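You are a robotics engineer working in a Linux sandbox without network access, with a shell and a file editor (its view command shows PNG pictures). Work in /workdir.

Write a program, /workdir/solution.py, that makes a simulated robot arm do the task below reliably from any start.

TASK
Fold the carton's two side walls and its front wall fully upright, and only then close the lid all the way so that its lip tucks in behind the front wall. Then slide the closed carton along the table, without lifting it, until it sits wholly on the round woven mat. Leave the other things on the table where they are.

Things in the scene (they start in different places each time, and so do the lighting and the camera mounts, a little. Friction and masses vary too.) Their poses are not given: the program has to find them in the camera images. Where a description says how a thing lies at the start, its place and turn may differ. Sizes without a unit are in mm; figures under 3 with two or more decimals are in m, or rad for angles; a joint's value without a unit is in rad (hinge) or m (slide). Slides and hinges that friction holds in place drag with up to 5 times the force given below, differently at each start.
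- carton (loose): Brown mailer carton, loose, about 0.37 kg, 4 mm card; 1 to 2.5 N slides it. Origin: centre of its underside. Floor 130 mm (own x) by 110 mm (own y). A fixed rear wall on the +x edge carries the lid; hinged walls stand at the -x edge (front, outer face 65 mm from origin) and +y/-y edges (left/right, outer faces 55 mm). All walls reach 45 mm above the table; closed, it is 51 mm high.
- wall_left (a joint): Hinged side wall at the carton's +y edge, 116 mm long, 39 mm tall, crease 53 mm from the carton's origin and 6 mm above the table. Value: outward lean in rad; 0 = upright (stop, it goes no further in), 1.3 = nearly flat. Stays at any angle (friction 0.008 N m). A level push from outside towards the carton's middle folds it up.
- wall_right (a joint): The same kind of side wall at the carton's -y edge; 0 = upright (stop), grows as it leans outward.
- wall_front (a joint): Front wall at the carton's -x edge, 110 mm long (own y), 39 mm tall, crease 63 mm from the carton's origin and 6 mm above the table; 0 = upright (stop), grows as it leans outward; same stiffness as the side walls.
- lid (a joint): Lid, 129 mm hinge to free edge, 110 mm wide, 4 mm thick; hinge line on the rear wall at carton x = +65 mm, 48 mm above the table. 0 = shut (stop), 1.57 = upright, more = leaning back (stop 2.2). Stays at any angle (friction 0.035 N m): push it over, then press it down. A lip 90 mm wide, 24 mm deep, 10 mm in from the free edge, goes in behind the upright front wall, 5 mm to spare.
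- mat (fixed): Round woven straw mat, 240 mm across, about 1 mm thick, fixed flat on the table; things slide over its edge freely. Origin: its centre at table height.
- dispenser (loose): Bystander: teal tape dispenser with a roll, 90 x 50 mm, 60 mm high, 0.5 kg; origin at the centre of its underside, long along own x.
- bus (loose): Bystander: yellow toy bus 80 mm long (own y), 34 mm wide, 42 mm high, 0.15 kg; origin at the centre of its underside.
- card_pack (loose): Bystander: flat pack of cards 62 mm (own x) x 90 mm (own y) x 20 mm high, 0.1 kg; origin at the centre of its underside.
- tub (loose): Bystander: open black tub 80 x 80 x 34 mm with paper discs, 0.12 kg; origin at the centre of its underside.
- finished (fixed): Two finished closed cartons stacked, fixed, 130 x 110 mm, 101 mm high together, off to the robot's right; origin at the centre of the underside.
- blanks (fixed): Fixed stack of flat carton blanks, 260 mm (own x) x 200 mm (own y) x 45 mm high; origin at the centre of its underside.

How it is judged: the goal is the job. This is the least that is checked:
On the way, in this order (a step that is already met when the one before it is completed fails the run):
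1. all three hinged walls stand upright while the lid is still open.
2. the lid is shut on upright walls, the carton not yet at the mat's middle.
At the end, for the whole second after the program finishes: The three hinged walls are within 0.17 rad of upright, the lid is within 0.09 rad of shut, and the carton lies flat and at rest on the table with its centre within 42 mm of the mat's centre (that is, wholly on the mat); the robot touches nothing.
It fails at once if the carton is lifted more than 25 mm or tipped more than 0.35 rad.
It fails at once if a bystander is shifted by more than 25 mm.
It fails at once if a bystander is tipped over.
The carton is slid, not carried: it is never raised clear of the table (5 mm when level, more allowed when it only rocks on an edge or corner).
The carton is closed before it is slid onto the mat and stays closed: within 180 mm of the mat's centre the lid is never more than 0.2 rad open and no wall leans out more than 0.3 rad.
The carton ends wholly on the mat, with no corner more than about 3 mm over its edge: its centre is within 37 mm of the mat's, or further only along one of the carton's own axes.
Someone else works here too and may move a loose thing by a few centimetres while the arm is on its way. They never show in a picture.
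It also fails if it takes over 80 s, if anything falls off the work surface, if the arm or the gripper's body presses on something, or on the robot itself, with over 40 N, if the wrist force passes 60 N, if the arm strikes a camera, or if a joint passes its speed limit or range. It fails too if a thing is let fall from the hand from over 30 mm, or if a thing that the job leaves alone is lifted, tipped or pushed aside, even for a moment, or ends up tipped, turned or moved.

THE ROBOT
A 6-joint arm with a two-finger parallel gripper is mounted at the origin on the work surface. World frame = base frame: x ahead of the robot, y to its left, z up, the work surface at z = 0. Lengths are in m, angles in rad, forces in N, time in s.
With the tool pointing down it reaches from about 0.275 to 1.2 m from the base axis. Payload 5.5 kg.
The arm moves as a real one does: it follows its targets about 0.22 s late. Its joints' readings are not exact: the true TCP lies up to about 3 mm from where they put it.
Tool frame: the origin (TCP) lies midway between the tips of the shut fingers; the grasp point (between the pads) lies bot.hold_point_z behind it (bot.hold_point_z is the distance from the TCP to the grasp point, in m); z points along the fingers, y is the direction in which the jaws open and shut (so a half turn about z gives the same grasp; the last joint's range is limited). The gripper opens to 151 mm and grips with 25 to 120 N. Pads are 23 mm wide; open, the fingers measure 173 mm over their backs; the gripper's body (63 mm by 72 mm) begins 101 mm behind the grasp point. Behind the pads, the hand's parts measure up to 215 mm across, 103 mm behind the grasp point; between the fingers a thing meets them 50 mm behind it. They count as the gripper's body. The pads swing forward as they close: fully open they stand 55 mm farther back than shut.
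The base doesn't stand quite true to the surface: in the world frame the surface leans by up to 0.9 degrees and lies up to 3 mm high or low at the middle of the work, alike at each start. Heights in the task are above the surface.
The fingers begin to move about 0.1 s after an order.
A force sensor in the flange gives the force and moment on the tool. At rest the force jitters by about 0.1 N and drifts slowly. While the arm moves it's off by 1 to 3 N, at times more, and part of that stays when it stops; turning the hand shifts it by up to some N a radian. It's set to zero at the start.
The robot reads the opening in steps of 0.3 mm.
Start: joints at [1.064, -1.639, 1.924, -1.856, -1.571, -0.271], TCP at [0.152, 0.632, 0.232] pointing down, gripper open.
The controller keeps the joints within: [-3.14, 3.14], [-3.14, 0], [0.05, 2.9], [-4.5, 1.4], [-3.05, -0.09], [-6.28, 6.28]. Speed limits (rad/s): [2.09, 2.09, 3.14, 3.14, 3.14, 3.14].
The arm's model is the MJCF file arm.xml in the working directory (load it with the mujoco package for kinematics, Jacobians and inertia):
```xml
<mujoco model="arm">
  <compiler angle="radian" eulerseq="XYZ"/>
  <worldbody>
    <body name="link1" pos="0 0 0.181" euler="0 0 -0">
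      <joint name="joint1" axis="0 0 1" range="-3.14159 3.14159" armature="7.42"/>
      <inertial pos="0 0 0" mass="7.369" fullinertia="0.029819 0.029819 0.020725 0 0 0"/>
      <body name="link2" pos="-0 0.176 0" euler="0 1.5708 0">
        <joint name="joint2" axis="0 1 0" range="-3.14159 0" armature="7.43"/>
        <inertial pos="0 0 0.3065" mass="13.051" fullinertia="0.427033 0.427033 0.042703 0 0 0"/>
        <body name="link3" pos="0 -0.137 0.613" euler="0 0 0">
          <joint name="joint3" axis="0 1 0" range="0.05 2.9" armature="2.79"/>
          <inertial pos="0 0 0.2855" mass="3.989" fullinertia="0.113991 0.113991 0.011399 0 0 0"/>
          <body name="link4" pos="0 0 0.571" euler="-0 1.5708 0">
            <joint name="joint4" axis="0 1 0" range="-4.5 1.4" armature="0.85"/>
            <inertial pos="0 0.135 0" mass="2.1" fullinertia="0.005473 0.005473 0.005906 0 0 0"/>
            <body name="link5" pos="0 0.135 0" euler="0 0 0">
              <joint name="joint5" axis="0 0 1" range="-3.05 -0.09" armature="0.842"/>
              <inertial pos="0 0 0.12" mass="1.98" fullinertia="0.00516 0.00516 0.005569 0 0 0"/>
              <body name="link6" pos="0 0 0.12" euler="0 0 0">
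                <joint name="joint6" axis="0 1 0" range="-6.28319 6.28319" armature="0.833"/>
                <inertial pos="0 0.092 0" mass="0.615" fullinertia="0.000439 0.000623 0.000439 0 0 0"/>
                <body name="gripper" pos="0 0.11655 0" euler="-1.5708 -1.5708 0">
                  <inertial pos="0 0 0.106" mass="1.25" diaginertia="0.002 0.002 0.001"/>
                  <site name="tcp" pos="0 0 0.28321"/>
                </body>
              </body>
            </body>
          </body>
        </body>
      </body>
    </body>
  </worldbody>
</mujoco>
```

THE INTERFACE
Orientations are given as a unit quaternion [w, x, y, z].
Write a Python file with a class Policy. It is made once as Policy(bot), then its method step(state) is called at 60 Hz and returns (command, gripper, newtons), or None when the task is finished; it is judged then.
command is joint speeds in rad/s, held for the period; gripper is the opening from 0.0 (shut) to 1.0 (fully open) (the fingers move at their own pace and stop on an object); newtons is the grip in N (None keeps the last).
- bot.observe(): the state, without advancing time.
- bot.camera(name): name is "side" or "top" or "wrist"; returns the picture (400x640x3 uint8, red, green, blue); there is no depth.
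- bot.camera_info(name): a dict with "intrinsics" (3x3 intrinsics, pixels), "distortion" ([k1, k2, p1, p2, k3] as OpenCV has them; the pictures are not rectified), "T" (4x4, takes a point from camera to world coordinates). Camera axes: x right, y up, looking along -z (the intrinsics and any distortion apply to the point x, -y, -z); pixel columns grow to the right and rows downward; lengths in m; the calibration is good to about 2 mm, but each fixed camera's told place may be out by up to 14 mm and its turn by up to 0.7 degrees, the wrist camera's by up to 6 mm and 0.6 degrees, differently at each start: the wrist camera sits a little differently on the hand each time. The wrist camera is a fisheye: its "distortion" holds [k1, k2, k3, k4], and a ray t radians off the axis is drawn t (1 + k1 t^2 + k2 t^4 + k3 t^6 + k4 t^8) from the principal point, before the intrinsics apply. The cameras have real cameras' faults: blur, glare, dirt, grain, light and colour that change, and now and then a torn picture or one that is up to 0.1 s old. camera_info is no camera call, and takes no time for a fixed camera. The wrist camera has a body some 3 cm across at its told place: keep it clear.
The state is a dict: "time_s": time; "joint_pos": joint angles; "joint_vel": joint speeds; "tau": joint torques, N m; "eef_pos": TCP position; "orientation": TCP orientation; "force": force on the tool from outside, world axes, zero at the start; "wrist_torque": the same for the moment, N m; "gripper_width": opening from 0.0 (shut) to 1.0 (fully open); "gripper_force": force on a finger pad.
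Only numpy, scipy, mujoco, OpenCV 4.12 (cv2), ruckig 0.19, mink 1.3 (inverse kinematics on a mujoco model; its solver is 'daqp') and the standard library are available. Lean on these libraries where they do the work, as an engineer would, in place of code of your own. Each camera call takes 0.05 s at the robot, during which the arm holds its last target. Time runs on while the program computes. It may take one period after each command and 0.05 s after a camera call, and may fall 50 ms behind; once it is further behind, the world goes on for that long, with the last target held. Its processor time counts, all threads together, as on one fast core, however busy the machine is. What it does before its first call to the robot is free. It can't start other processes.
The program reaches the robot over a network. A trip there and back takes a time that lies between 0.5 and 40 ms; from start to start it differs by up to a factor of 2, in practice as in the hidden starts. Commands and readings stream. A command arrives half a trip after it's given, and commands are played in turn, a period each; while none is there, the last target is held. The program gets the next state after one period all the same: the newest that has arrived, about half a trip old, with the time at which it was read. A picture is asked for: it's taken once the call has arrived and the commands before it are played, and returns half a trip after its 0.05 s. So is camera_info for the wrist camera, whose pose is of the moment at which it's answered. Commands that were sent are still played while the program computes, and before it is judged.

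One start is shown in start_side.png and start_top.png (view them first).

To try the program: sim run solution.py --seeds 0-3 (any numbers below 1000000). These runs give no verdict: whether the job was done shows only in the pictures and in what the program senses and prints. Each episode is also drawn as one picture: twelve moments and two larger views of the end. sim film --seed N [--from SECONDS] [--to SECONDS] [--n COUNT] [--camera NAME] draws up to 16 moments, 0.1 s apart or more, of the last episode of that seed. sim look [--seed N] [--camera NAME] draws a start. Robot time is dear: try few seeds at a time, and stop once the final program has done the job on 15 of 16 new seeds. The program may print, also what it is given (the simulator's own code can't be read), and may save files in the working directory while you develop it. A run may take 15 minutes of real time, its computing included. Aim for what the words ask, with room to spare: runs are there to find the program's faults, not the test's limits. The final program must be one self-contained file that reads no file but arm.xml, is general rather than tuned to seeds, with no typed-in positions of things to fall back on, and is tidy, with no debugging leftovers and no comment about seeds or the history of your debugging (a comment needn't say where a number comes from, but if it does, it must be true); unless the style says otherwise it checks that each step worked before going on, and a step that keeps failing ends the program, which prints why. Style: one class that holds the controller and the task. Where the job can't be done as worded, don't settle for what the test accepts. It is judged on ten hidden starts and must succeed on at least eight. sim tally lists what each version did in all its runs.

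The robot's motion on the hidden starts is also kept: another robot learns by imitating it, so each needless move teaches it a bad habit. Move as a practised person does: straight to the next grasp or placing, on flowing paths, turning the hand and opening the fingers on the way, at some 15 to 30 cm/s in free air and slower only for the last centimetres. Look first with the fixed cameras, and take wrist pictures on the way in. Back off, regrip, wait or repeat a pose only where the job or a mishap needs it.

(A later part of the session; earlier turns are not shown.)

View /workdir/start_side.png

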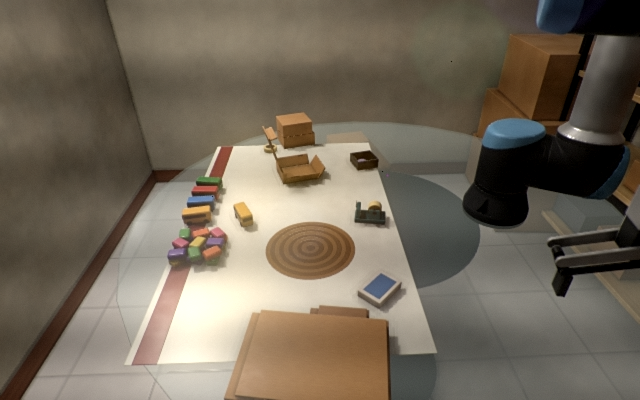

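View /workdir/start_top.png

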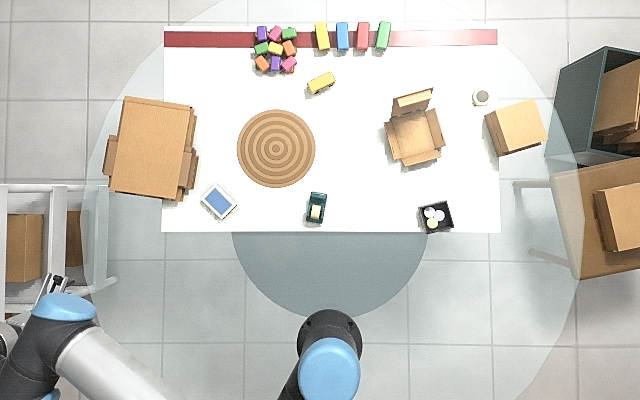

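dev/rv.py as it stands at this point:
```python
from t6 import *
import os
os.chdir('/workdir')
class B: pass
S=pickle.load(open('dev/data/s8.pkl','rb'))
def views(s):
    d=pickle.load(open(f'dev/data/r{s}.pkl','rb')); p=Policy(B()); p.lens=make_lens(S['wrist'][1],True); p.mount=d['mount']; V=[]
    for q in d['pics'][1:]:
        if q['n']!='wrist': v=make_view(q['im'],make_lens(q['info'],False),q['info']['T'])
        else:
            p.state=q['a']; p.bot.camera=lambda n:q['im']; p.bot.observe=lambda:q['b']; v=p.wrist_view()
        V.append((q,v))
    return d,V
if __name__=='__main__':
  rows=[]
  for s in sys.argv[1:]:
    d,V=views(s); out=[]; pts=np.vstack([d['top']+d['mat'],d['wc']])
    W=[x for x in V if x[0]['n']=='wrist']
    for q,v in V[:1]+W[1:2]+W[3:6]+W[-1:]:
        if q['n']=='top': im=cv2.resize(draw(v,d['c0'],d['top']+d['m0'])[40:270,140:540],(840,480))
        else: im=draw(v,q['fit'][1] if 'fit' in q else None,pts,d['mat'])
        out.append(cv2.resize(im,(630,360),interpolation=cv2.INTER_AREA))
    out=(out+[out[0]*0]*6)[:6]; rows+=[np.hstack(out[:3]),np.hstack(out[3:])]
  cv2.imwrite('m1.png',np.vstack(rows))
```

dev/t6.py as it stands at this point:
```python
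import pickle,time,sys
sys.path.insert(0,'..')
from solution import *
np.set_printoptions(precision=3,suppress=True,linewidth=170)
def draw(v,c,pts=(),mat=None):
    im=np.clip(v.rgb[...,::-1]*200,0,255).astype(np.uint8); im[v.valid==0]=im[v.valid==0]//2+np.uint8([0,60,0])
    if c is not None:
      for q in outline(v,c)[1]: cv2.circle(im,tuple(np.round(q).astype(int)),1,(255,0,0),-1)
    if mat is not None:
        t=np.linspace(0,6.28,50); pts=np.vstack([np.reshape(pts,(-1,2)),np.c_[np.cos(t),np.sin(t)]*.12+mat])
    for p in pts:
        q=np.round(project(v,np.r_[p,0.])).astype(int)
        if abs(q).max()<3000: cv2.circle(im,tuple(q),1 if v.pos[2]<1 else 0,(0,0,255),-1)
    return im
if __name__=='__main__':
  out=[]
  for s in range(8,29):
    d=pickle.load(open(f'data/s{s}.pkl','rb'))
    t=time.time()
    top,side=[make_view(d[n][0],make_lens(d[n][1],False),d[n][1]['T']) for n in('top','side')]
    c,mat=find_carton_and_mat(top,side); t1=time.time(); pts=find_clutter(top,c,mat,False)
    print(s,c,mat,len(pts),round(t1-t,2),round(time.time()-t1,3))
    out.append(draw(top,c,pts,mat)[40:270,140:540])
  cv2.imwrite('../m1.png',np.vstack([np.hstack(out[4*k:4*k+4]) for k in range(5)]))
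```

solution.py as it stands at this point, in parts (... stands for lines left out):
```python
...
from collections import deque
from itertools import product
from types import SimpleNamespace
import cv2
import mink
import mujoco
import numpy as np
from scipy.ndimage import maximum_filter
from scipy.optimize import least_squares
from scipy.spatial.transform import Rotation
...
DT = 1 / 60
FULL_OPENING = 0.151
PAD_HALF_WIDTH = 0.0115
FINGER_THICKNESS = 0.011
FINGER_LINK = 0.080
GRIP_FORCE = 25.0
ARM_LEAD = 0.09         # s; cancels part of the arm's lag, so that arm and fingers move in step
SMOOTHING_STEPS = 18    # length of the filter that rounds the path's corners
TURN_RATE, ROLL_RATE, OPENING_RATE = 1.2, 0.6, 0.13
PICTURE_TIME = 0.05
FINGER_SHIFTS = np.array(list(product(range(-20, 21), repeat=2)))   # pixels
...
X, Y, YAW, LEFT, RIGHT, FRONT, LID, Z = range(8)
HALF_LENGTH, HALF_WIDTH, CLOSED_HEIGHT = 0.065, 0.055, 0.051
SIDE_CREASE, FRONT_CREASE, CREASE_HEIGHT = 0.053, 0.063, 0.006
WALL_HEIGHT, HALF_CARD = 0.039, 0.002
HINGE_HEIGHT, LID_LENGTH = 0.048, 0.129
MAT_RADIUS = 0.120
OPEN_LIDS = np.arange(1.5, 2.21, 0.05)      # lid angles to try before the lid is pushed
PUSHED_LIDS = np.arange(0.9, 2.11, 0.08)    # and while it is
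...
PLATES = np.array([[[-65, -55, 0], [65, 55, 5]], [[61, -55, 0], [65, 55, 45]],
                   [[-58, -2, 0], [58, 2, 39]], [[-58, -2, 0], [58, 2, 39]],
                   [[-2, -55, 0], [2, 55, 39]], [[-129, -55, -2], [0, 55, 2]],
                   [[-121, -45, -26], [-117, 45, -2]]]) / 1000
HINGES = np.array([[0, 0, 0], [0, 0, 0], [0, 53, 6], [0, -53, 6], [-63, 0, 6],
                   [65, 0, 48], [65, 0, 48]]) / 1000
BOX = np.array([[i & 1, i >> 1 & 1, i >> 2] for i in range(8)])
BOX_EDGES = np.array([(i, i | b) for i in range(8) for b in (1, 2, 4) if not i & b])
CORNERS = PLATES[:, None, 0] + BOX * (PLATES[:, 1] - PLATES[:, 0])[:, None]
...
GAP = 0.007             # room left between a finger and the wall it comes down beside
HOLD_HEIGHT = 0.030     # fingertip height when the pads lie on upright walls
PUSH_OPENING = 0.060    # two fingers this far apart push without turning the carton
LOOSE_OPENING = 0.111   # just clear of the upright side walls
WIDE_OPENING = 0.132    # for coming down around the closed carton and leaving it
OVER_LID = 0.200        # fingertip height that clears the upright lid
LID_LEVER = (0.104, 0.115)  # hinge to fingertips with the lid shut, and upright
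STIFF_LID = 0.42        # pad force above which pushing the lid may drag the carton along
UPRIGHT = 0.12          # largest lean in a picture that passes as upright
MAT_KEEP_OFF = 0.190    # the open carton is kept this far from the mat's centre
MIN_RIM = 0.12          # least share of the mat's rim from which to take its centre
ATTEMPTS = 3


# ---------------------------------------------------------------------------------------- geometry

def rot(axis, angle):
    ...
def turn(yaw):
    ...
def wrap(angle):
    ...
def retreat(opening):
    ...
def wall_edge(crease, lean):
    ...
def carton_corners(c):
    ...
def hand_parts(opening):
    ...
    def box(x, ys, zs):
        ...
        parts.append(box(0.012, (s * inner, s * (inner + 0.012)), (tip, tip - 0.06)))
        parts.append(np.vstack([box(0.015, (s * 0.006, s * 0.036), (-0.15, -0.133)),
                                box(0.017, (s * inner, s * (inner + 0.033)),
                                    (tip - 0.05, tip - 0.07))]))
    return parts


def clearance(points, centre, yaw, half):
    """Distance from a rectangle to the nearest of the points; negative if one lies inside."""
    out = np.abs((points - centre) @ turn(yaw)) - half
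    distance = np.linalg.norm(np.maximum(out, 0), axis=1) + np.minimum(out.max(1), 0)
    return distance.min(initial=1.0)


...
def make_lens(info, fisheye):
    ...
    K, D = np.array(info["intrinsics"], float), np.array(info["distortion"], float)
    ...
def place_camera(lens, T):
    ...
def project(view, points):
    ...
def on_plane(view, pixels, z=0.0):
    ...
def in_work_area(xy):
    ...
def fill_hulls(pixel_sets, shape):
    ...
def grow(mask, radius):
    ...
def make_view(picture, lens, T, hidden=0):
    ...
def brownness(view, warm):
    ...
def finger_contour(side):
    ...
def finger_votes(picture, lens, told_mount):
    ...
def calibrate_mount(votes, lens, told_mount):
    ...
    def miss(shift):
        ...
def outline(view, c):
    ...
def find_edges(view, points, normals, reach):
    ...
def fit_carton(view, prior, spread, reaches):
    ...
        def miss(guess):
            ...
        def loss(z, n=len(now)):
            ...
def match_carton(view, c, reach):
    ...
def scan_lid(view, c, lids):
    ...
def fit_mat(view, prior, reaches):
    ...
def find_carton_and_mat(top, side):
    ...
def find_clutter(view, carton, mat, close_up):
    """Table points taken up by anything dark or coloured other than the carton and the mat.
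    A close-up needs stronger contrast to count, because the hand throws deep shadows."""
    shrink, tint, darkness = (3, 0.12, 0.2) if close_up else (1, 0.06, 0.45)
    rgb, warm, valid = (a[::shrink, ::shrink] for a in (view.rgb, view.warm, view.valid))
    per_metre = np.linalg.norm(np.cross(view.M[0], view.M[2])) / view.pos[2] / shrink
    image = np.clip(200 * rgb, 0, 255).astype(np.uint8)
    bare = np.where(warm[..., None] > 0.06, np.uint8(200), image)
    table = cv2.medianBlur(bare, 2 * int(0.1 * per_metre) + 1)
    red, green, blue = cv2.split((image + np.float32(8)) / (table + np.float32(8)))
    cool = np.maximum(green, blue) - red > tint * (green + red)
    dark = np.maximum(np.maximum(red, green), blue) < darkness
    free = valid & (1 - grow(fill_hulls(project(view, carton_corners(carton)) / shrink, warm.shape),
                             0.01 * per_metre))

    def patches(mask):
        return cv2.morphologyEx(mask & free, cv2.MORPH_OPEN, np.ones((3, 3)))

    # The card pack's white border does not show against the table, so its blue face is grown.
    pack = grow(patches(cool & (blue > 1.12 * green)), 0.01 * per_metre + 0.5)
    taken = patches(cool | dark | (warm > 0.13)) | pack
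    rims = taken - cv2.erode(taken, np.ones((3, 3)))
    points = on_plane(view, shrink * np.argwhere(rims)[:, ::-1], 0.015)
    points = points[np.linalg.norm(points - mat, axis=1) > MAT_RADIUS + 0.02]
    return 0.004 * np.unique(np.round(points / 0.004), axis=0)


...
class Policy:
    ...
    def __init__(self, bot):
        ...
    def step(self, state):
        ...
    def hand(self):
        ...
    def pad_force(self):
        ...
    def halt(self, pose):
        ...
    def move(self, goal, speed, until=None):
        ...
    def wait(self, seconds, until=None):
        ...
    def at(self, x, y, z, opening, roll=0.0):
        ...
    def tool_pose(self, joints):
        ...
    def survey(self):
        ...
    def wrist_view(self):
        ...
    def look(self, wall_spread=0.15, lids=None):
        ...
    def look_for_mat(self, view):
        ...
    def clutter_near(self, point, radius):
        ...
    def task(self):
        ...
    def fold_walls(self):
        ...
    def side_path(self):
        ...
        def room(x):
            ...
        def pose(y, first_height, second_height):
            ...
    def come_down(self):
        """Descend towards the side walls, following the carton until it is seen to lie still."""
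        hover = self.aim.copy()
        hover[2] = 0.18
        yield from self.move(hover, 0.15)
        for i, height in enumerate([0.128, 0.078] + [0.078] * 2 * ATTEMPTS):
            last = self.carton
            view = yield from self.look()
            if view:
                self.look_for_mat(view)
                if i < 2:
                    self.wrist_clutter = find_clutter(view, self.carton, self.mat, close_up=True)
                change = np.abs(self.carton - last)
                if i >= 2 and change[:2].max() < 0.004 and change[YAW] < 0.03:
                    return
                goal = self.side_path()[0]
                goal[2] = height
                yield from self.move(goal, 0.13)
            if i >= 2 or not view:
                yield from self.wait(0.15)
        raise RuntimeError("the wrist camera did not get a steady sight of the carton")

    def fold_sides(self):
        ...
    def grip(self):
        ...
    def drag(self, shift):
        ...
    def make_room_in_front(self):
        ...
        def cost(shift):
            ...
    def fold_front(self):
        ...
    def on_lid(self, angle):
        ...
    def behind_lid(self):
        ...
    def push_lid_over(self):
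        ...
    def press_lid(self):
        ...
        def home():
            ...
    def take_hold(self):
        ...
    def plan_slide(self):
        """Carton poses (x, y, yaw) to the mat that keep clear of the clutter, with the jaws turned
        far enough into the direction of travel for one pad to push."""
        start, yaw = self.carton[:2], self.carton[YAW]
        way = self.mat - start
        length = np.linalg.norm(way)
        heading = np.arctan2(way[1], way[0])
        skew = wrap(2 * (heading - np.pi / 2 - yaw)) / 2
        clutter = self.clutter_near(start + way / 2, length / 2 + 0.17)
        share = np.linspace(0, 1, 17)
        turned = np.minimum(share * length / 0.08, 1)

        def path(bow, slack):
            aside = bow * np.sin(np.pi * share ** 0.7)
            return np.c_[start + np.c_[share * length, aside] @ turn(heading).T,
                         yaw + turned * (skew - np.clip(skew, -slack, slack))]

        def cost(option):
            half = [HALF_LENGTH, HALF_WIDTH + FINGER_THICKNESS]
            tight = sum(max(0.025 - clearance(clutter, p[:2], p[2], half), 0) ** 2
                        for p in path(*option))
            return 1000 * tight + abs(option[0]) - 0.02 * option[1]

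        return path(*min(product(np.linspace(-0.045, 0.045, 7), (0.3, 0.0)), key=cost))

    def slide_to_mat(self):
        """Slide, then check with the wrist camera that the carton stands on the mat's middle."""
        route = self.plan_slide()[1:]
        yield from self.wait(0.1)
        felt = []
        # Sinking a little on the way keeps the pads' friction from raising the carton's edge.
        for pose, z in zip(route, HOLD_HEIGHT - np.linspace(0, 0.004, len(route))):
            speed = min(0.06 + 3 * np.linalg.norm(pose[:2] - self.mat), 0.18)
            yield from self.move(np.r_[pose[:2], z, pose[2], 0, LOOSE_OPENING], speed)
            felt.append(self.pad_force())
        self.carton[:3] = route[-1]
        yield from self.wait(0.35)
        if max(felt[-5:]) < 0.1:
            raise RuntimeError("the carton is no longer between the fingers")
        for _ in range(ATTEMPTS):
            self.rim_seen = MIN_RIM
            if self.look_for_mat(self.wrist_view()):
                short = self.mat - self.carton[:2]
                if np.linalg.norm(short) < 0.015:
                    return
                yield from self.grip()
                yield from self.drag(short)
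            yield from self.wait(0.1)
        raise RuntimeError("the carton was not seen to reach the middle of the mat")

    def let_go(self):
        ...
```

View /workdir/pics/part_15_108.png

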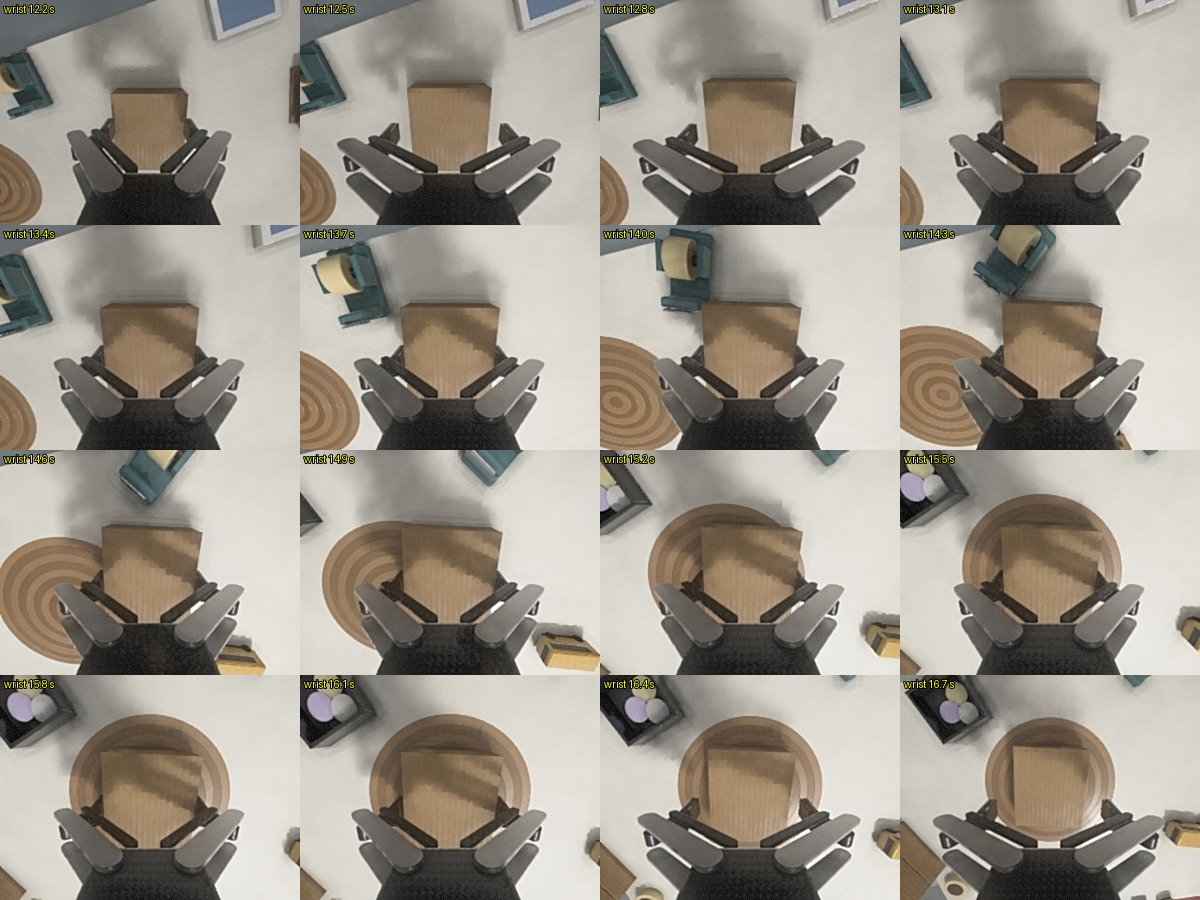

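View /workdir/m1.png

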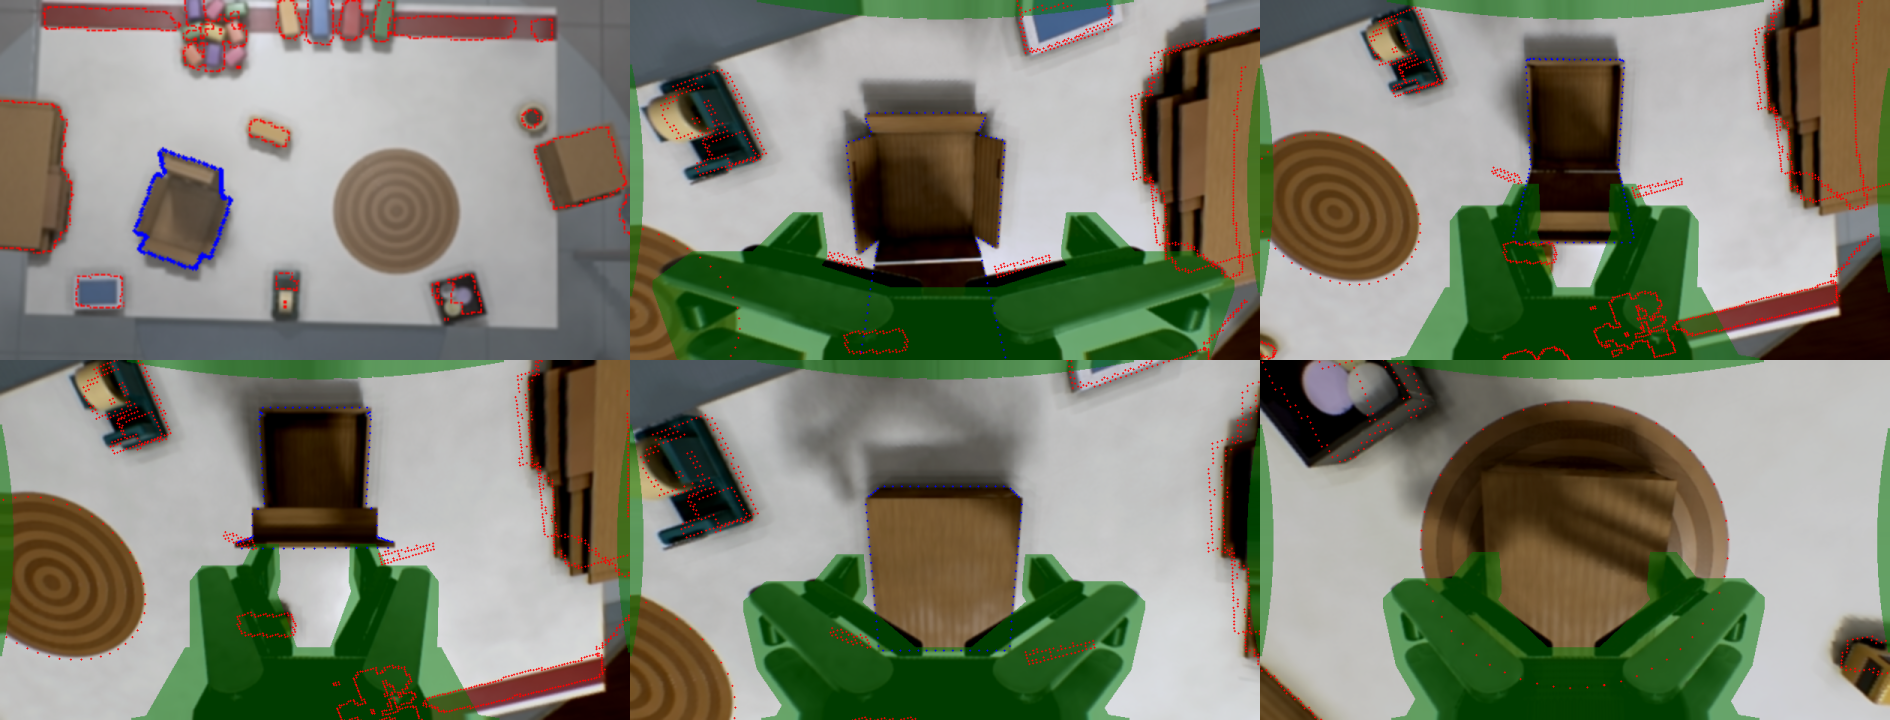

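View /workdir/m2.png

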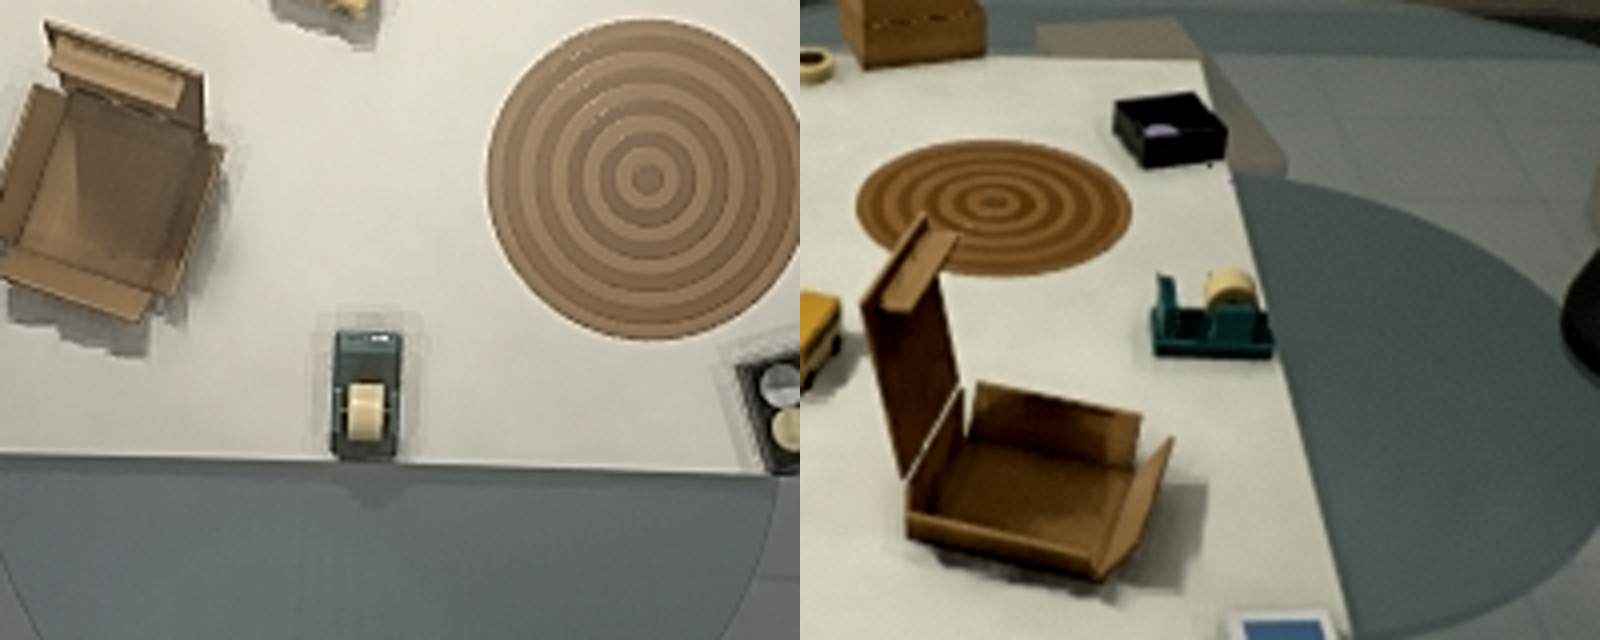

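```bash
cd /workdir; python - <<'E'
t=open('solution.py').read()
def rep(a,b):
    global t
    assert t.count(a)==1,(t.count(a),a); t=t.replace(a,b)
def between(a,b,new):
    global t
    i=t.index(a); j=t.index(b,i) if b else len(t); t=t[:i]+new+t[j:]
between("    cool = np.maximum(green","    def patches","""    coolness = (np.maximum(green, blue) - red) / (green + red)
    brightness = np.maximum(np.maximum(red, green), blue)
    # Glare washes a dark thing out, so a faint tint counts if the patch is rather dark as well.
    cool = (coolness > tint) | ((coolness > 0.4 * tint) & (brightness < 1.4 * darkness))
    dark = brightness < darkness
    carton_mask = fill_hulls(project(view, carton_corners(carton)) / shrink, warm.shape)
    free = 1 - (grow(carton_mask, 0.01 * per_metre) | grow(1 - valid, 8))

""")
rep("""                    self.wrist_clutter = find_clutter(view, self.carton, self.mat, close_up=True)
""","""                    seen = find_clutter(view, self.carton, self.mat, close_up=True)
                    self.wrist_clutter = np.vstack([self.wrist_clutter, seen])
""")
between("def clearance(","# ----",'''def distances(points, centre, yaw, half):
    """Distances from a rectangle to the points; negative for those inside it."""
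    out = np.abs((points - centre) @ turn(yaw)) - half
    return np.linalg.norm(np.maximum(out, 0), axis=1) + np.minimum(out.max(1), 0)


def clearance(points, centre, yaw, half):
    return distances(points, centre, yaw, half).min(initial=1.0)


''')
between("        clutter = self.clutter_near(start + way","    def slide_to_mat",'''        half = np.array([HALF_LENGTH, HALF_WIDTH + FINGER_THICKNESS])
        clutter = self.clutter_near(start + way / 2, length / 2 + 0.17)
        # Nothing can be where the carton and the fingers already are.
        clutter = clutter[distances(clutter, start, yaw, half) > 0.003]
        share = np.linspace(0, 1, 21)[1:]
        turned = np.minimum(share * length / 0.08, 1)
        best_cost, best_room, best = np.inf, 0, None
        bows = [(0, 1), *product((-0.06, -0.04, -0.02, 0.02, 0.04, 0.06), (0.6, 1))]
        for (bow, lead), slack in product(bows, (0.3, 0.0)):
            aside = bow * np.sin(np.pi * share ** lead)
            route = np.c_[start + np.c_[share * length, aside] @ turn(heading).T,
                          yaw + turned * (skew - np.clip(skew, -slack, slack))]
            room = np.array([clearance(clutter, p[:2], p[2], half) for p in route])
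            tight = np.maximum(SLIDE_ROOM - room, 0)
            cost = 1000 * (tight ** 2).sum() + 10 * tight.max() + abs(bow) - 0.02 * slack
            if cost < best_cost:
                best_cost, best_room, best = cost, room.min(), route
        if best_room < 0:
            raise RuntimeError("there is no clear way to the mat")
        return best

''')
rep("self.plan_slide()[1:]","self.plan_slide()")
rep("felt[-5:]","felt[-6:]")
rep("MIN_RIM = 0.12","SLIDE_ROOM = 0.028      # wanted between the sliding carton and other things\nMIN_RIM = 0.12")
open('solution.py','w').write(t)
E
cd dev; cat > t14.py <<'E'
from rv import *
out=[]
for s in sys.argv[1:]:
    d,V=views(s); W=[x for x in V if 'fit' in x[0]]; p=Policy(B())
    top=find_clutter(V[0][1],d['c0'],d['m0'],False); p.mat=d['mat']; p.top_clutter=top-d['m0']
    p.wrist_clutter=np.vstack([find_clutter(v,q['fit'][1],d['mat'],True) for q,v in W[:2]]); p.carton=W[-1][0]['fit'][1]
    t=time.time(); R=p.plan_slide(); t=time.time()-t; P=p.clutter_near(p.mat,2)
    print(s,'room',round(1e3*min(clearance(P,r[:2],r[2],[.065,.066]) for r in R)),'t',round(t,3))
    v=V[0][1]; off=d['m0']-d['mat']; im=cv2.resize(np.clip(v.rgb[...,::-1]*200,0,255).astype(np.uint8),None,fx=2,fy=2)
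    px=lambda P:np.round(project(v,np.c_[P+off,np.zeros(len(P))])*2+.5).astype(np.int32)
    for q in px(p.top_clutter+p.mat): cv2.circle(im,tuple(q),0,(0,0,255),-1)
    for q in px(p.wrist_clutter): cv2.circle(im,tuple(q),1,(255,0,255),-1)
    for r in R[::2]: cv2.polylines(im,[px(r[:2]+np.array([[1,1],[1,-1],[-1,-1],[-1,1]])*[.065,.055]@turn(r[2]).T)],True,(255,0,0))
    cv2.putText(im,s,(345,140),0,.7,(0,255,255),2); out.append(im[110:500,340:970])
cv2.imwrite('m2.png',np.vstack([np.hstack(out[k:k+3]) for k in range(0,len(out),3)]))
E
python t14.py 108 8 9 11 13 15 18 20 21 25 26 28; python t6.py >/dev/null; cp ../m1.png ../m3.png; cd ..
cat > dev/sides.py <<'E'
import sys,cv2,numpy as np,subprocess
def frame(s,t):
    o=subprocess.run(['sim','film','--seed',s,'--from',str(t),'--to',str(t),'--n','1','--camera','side'],capture_output=True,text=True)
    return cv2.cvtColor(cv2.imread(o.stdout.split()[-1])[:450,:600],cv2.COLOR_BGR2GRAY).astype(np.float32)
T=[]
for s in sys.argv[1:]:
    a,b=frame(s,0),frame(s,99); b=b*cv2.blur(a,(101,101))/cv2.blur(b,(101,101))
    o=cv2.resize(np.clip(np.dstack([b,b,a])*1.3,0,255).astype(np.uint8)[150:380,170:430],None,fx=1.8,fy=1.8,interpolation=cv2.INTER_CUBIC); cv2.putText(o,s,(5,20),0,.7,(0,255,255),2); T.append(o)
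T+=[T[0]*0]*(-len(T)%4)
cv2.imwrite('m1.png',np.vstack([np.hstack(T[k:k+4]) for k in range(0,len(T),4)]))
E
python dev/sides.py 101 103 104 105 106 107 108 109 13 15 18 20 21 25 26 28
```

View /workdir/m2.png

View /workdir/m3.png

View /workdir/m1.png

```text
108 room 34 t 0.046
8 room 52 t 0.059
9 room 41 t 0.046
11 room 32 t 0.042
13 room 28 t 0.06
15 room 27 t 0.044
18 room 39 t 0.029
20 room 29 t 0.044
21 room 59 t 0.054
25 room 66 t 0.036
26 room 28 t 0.036
28 room 29 t 0.056
```

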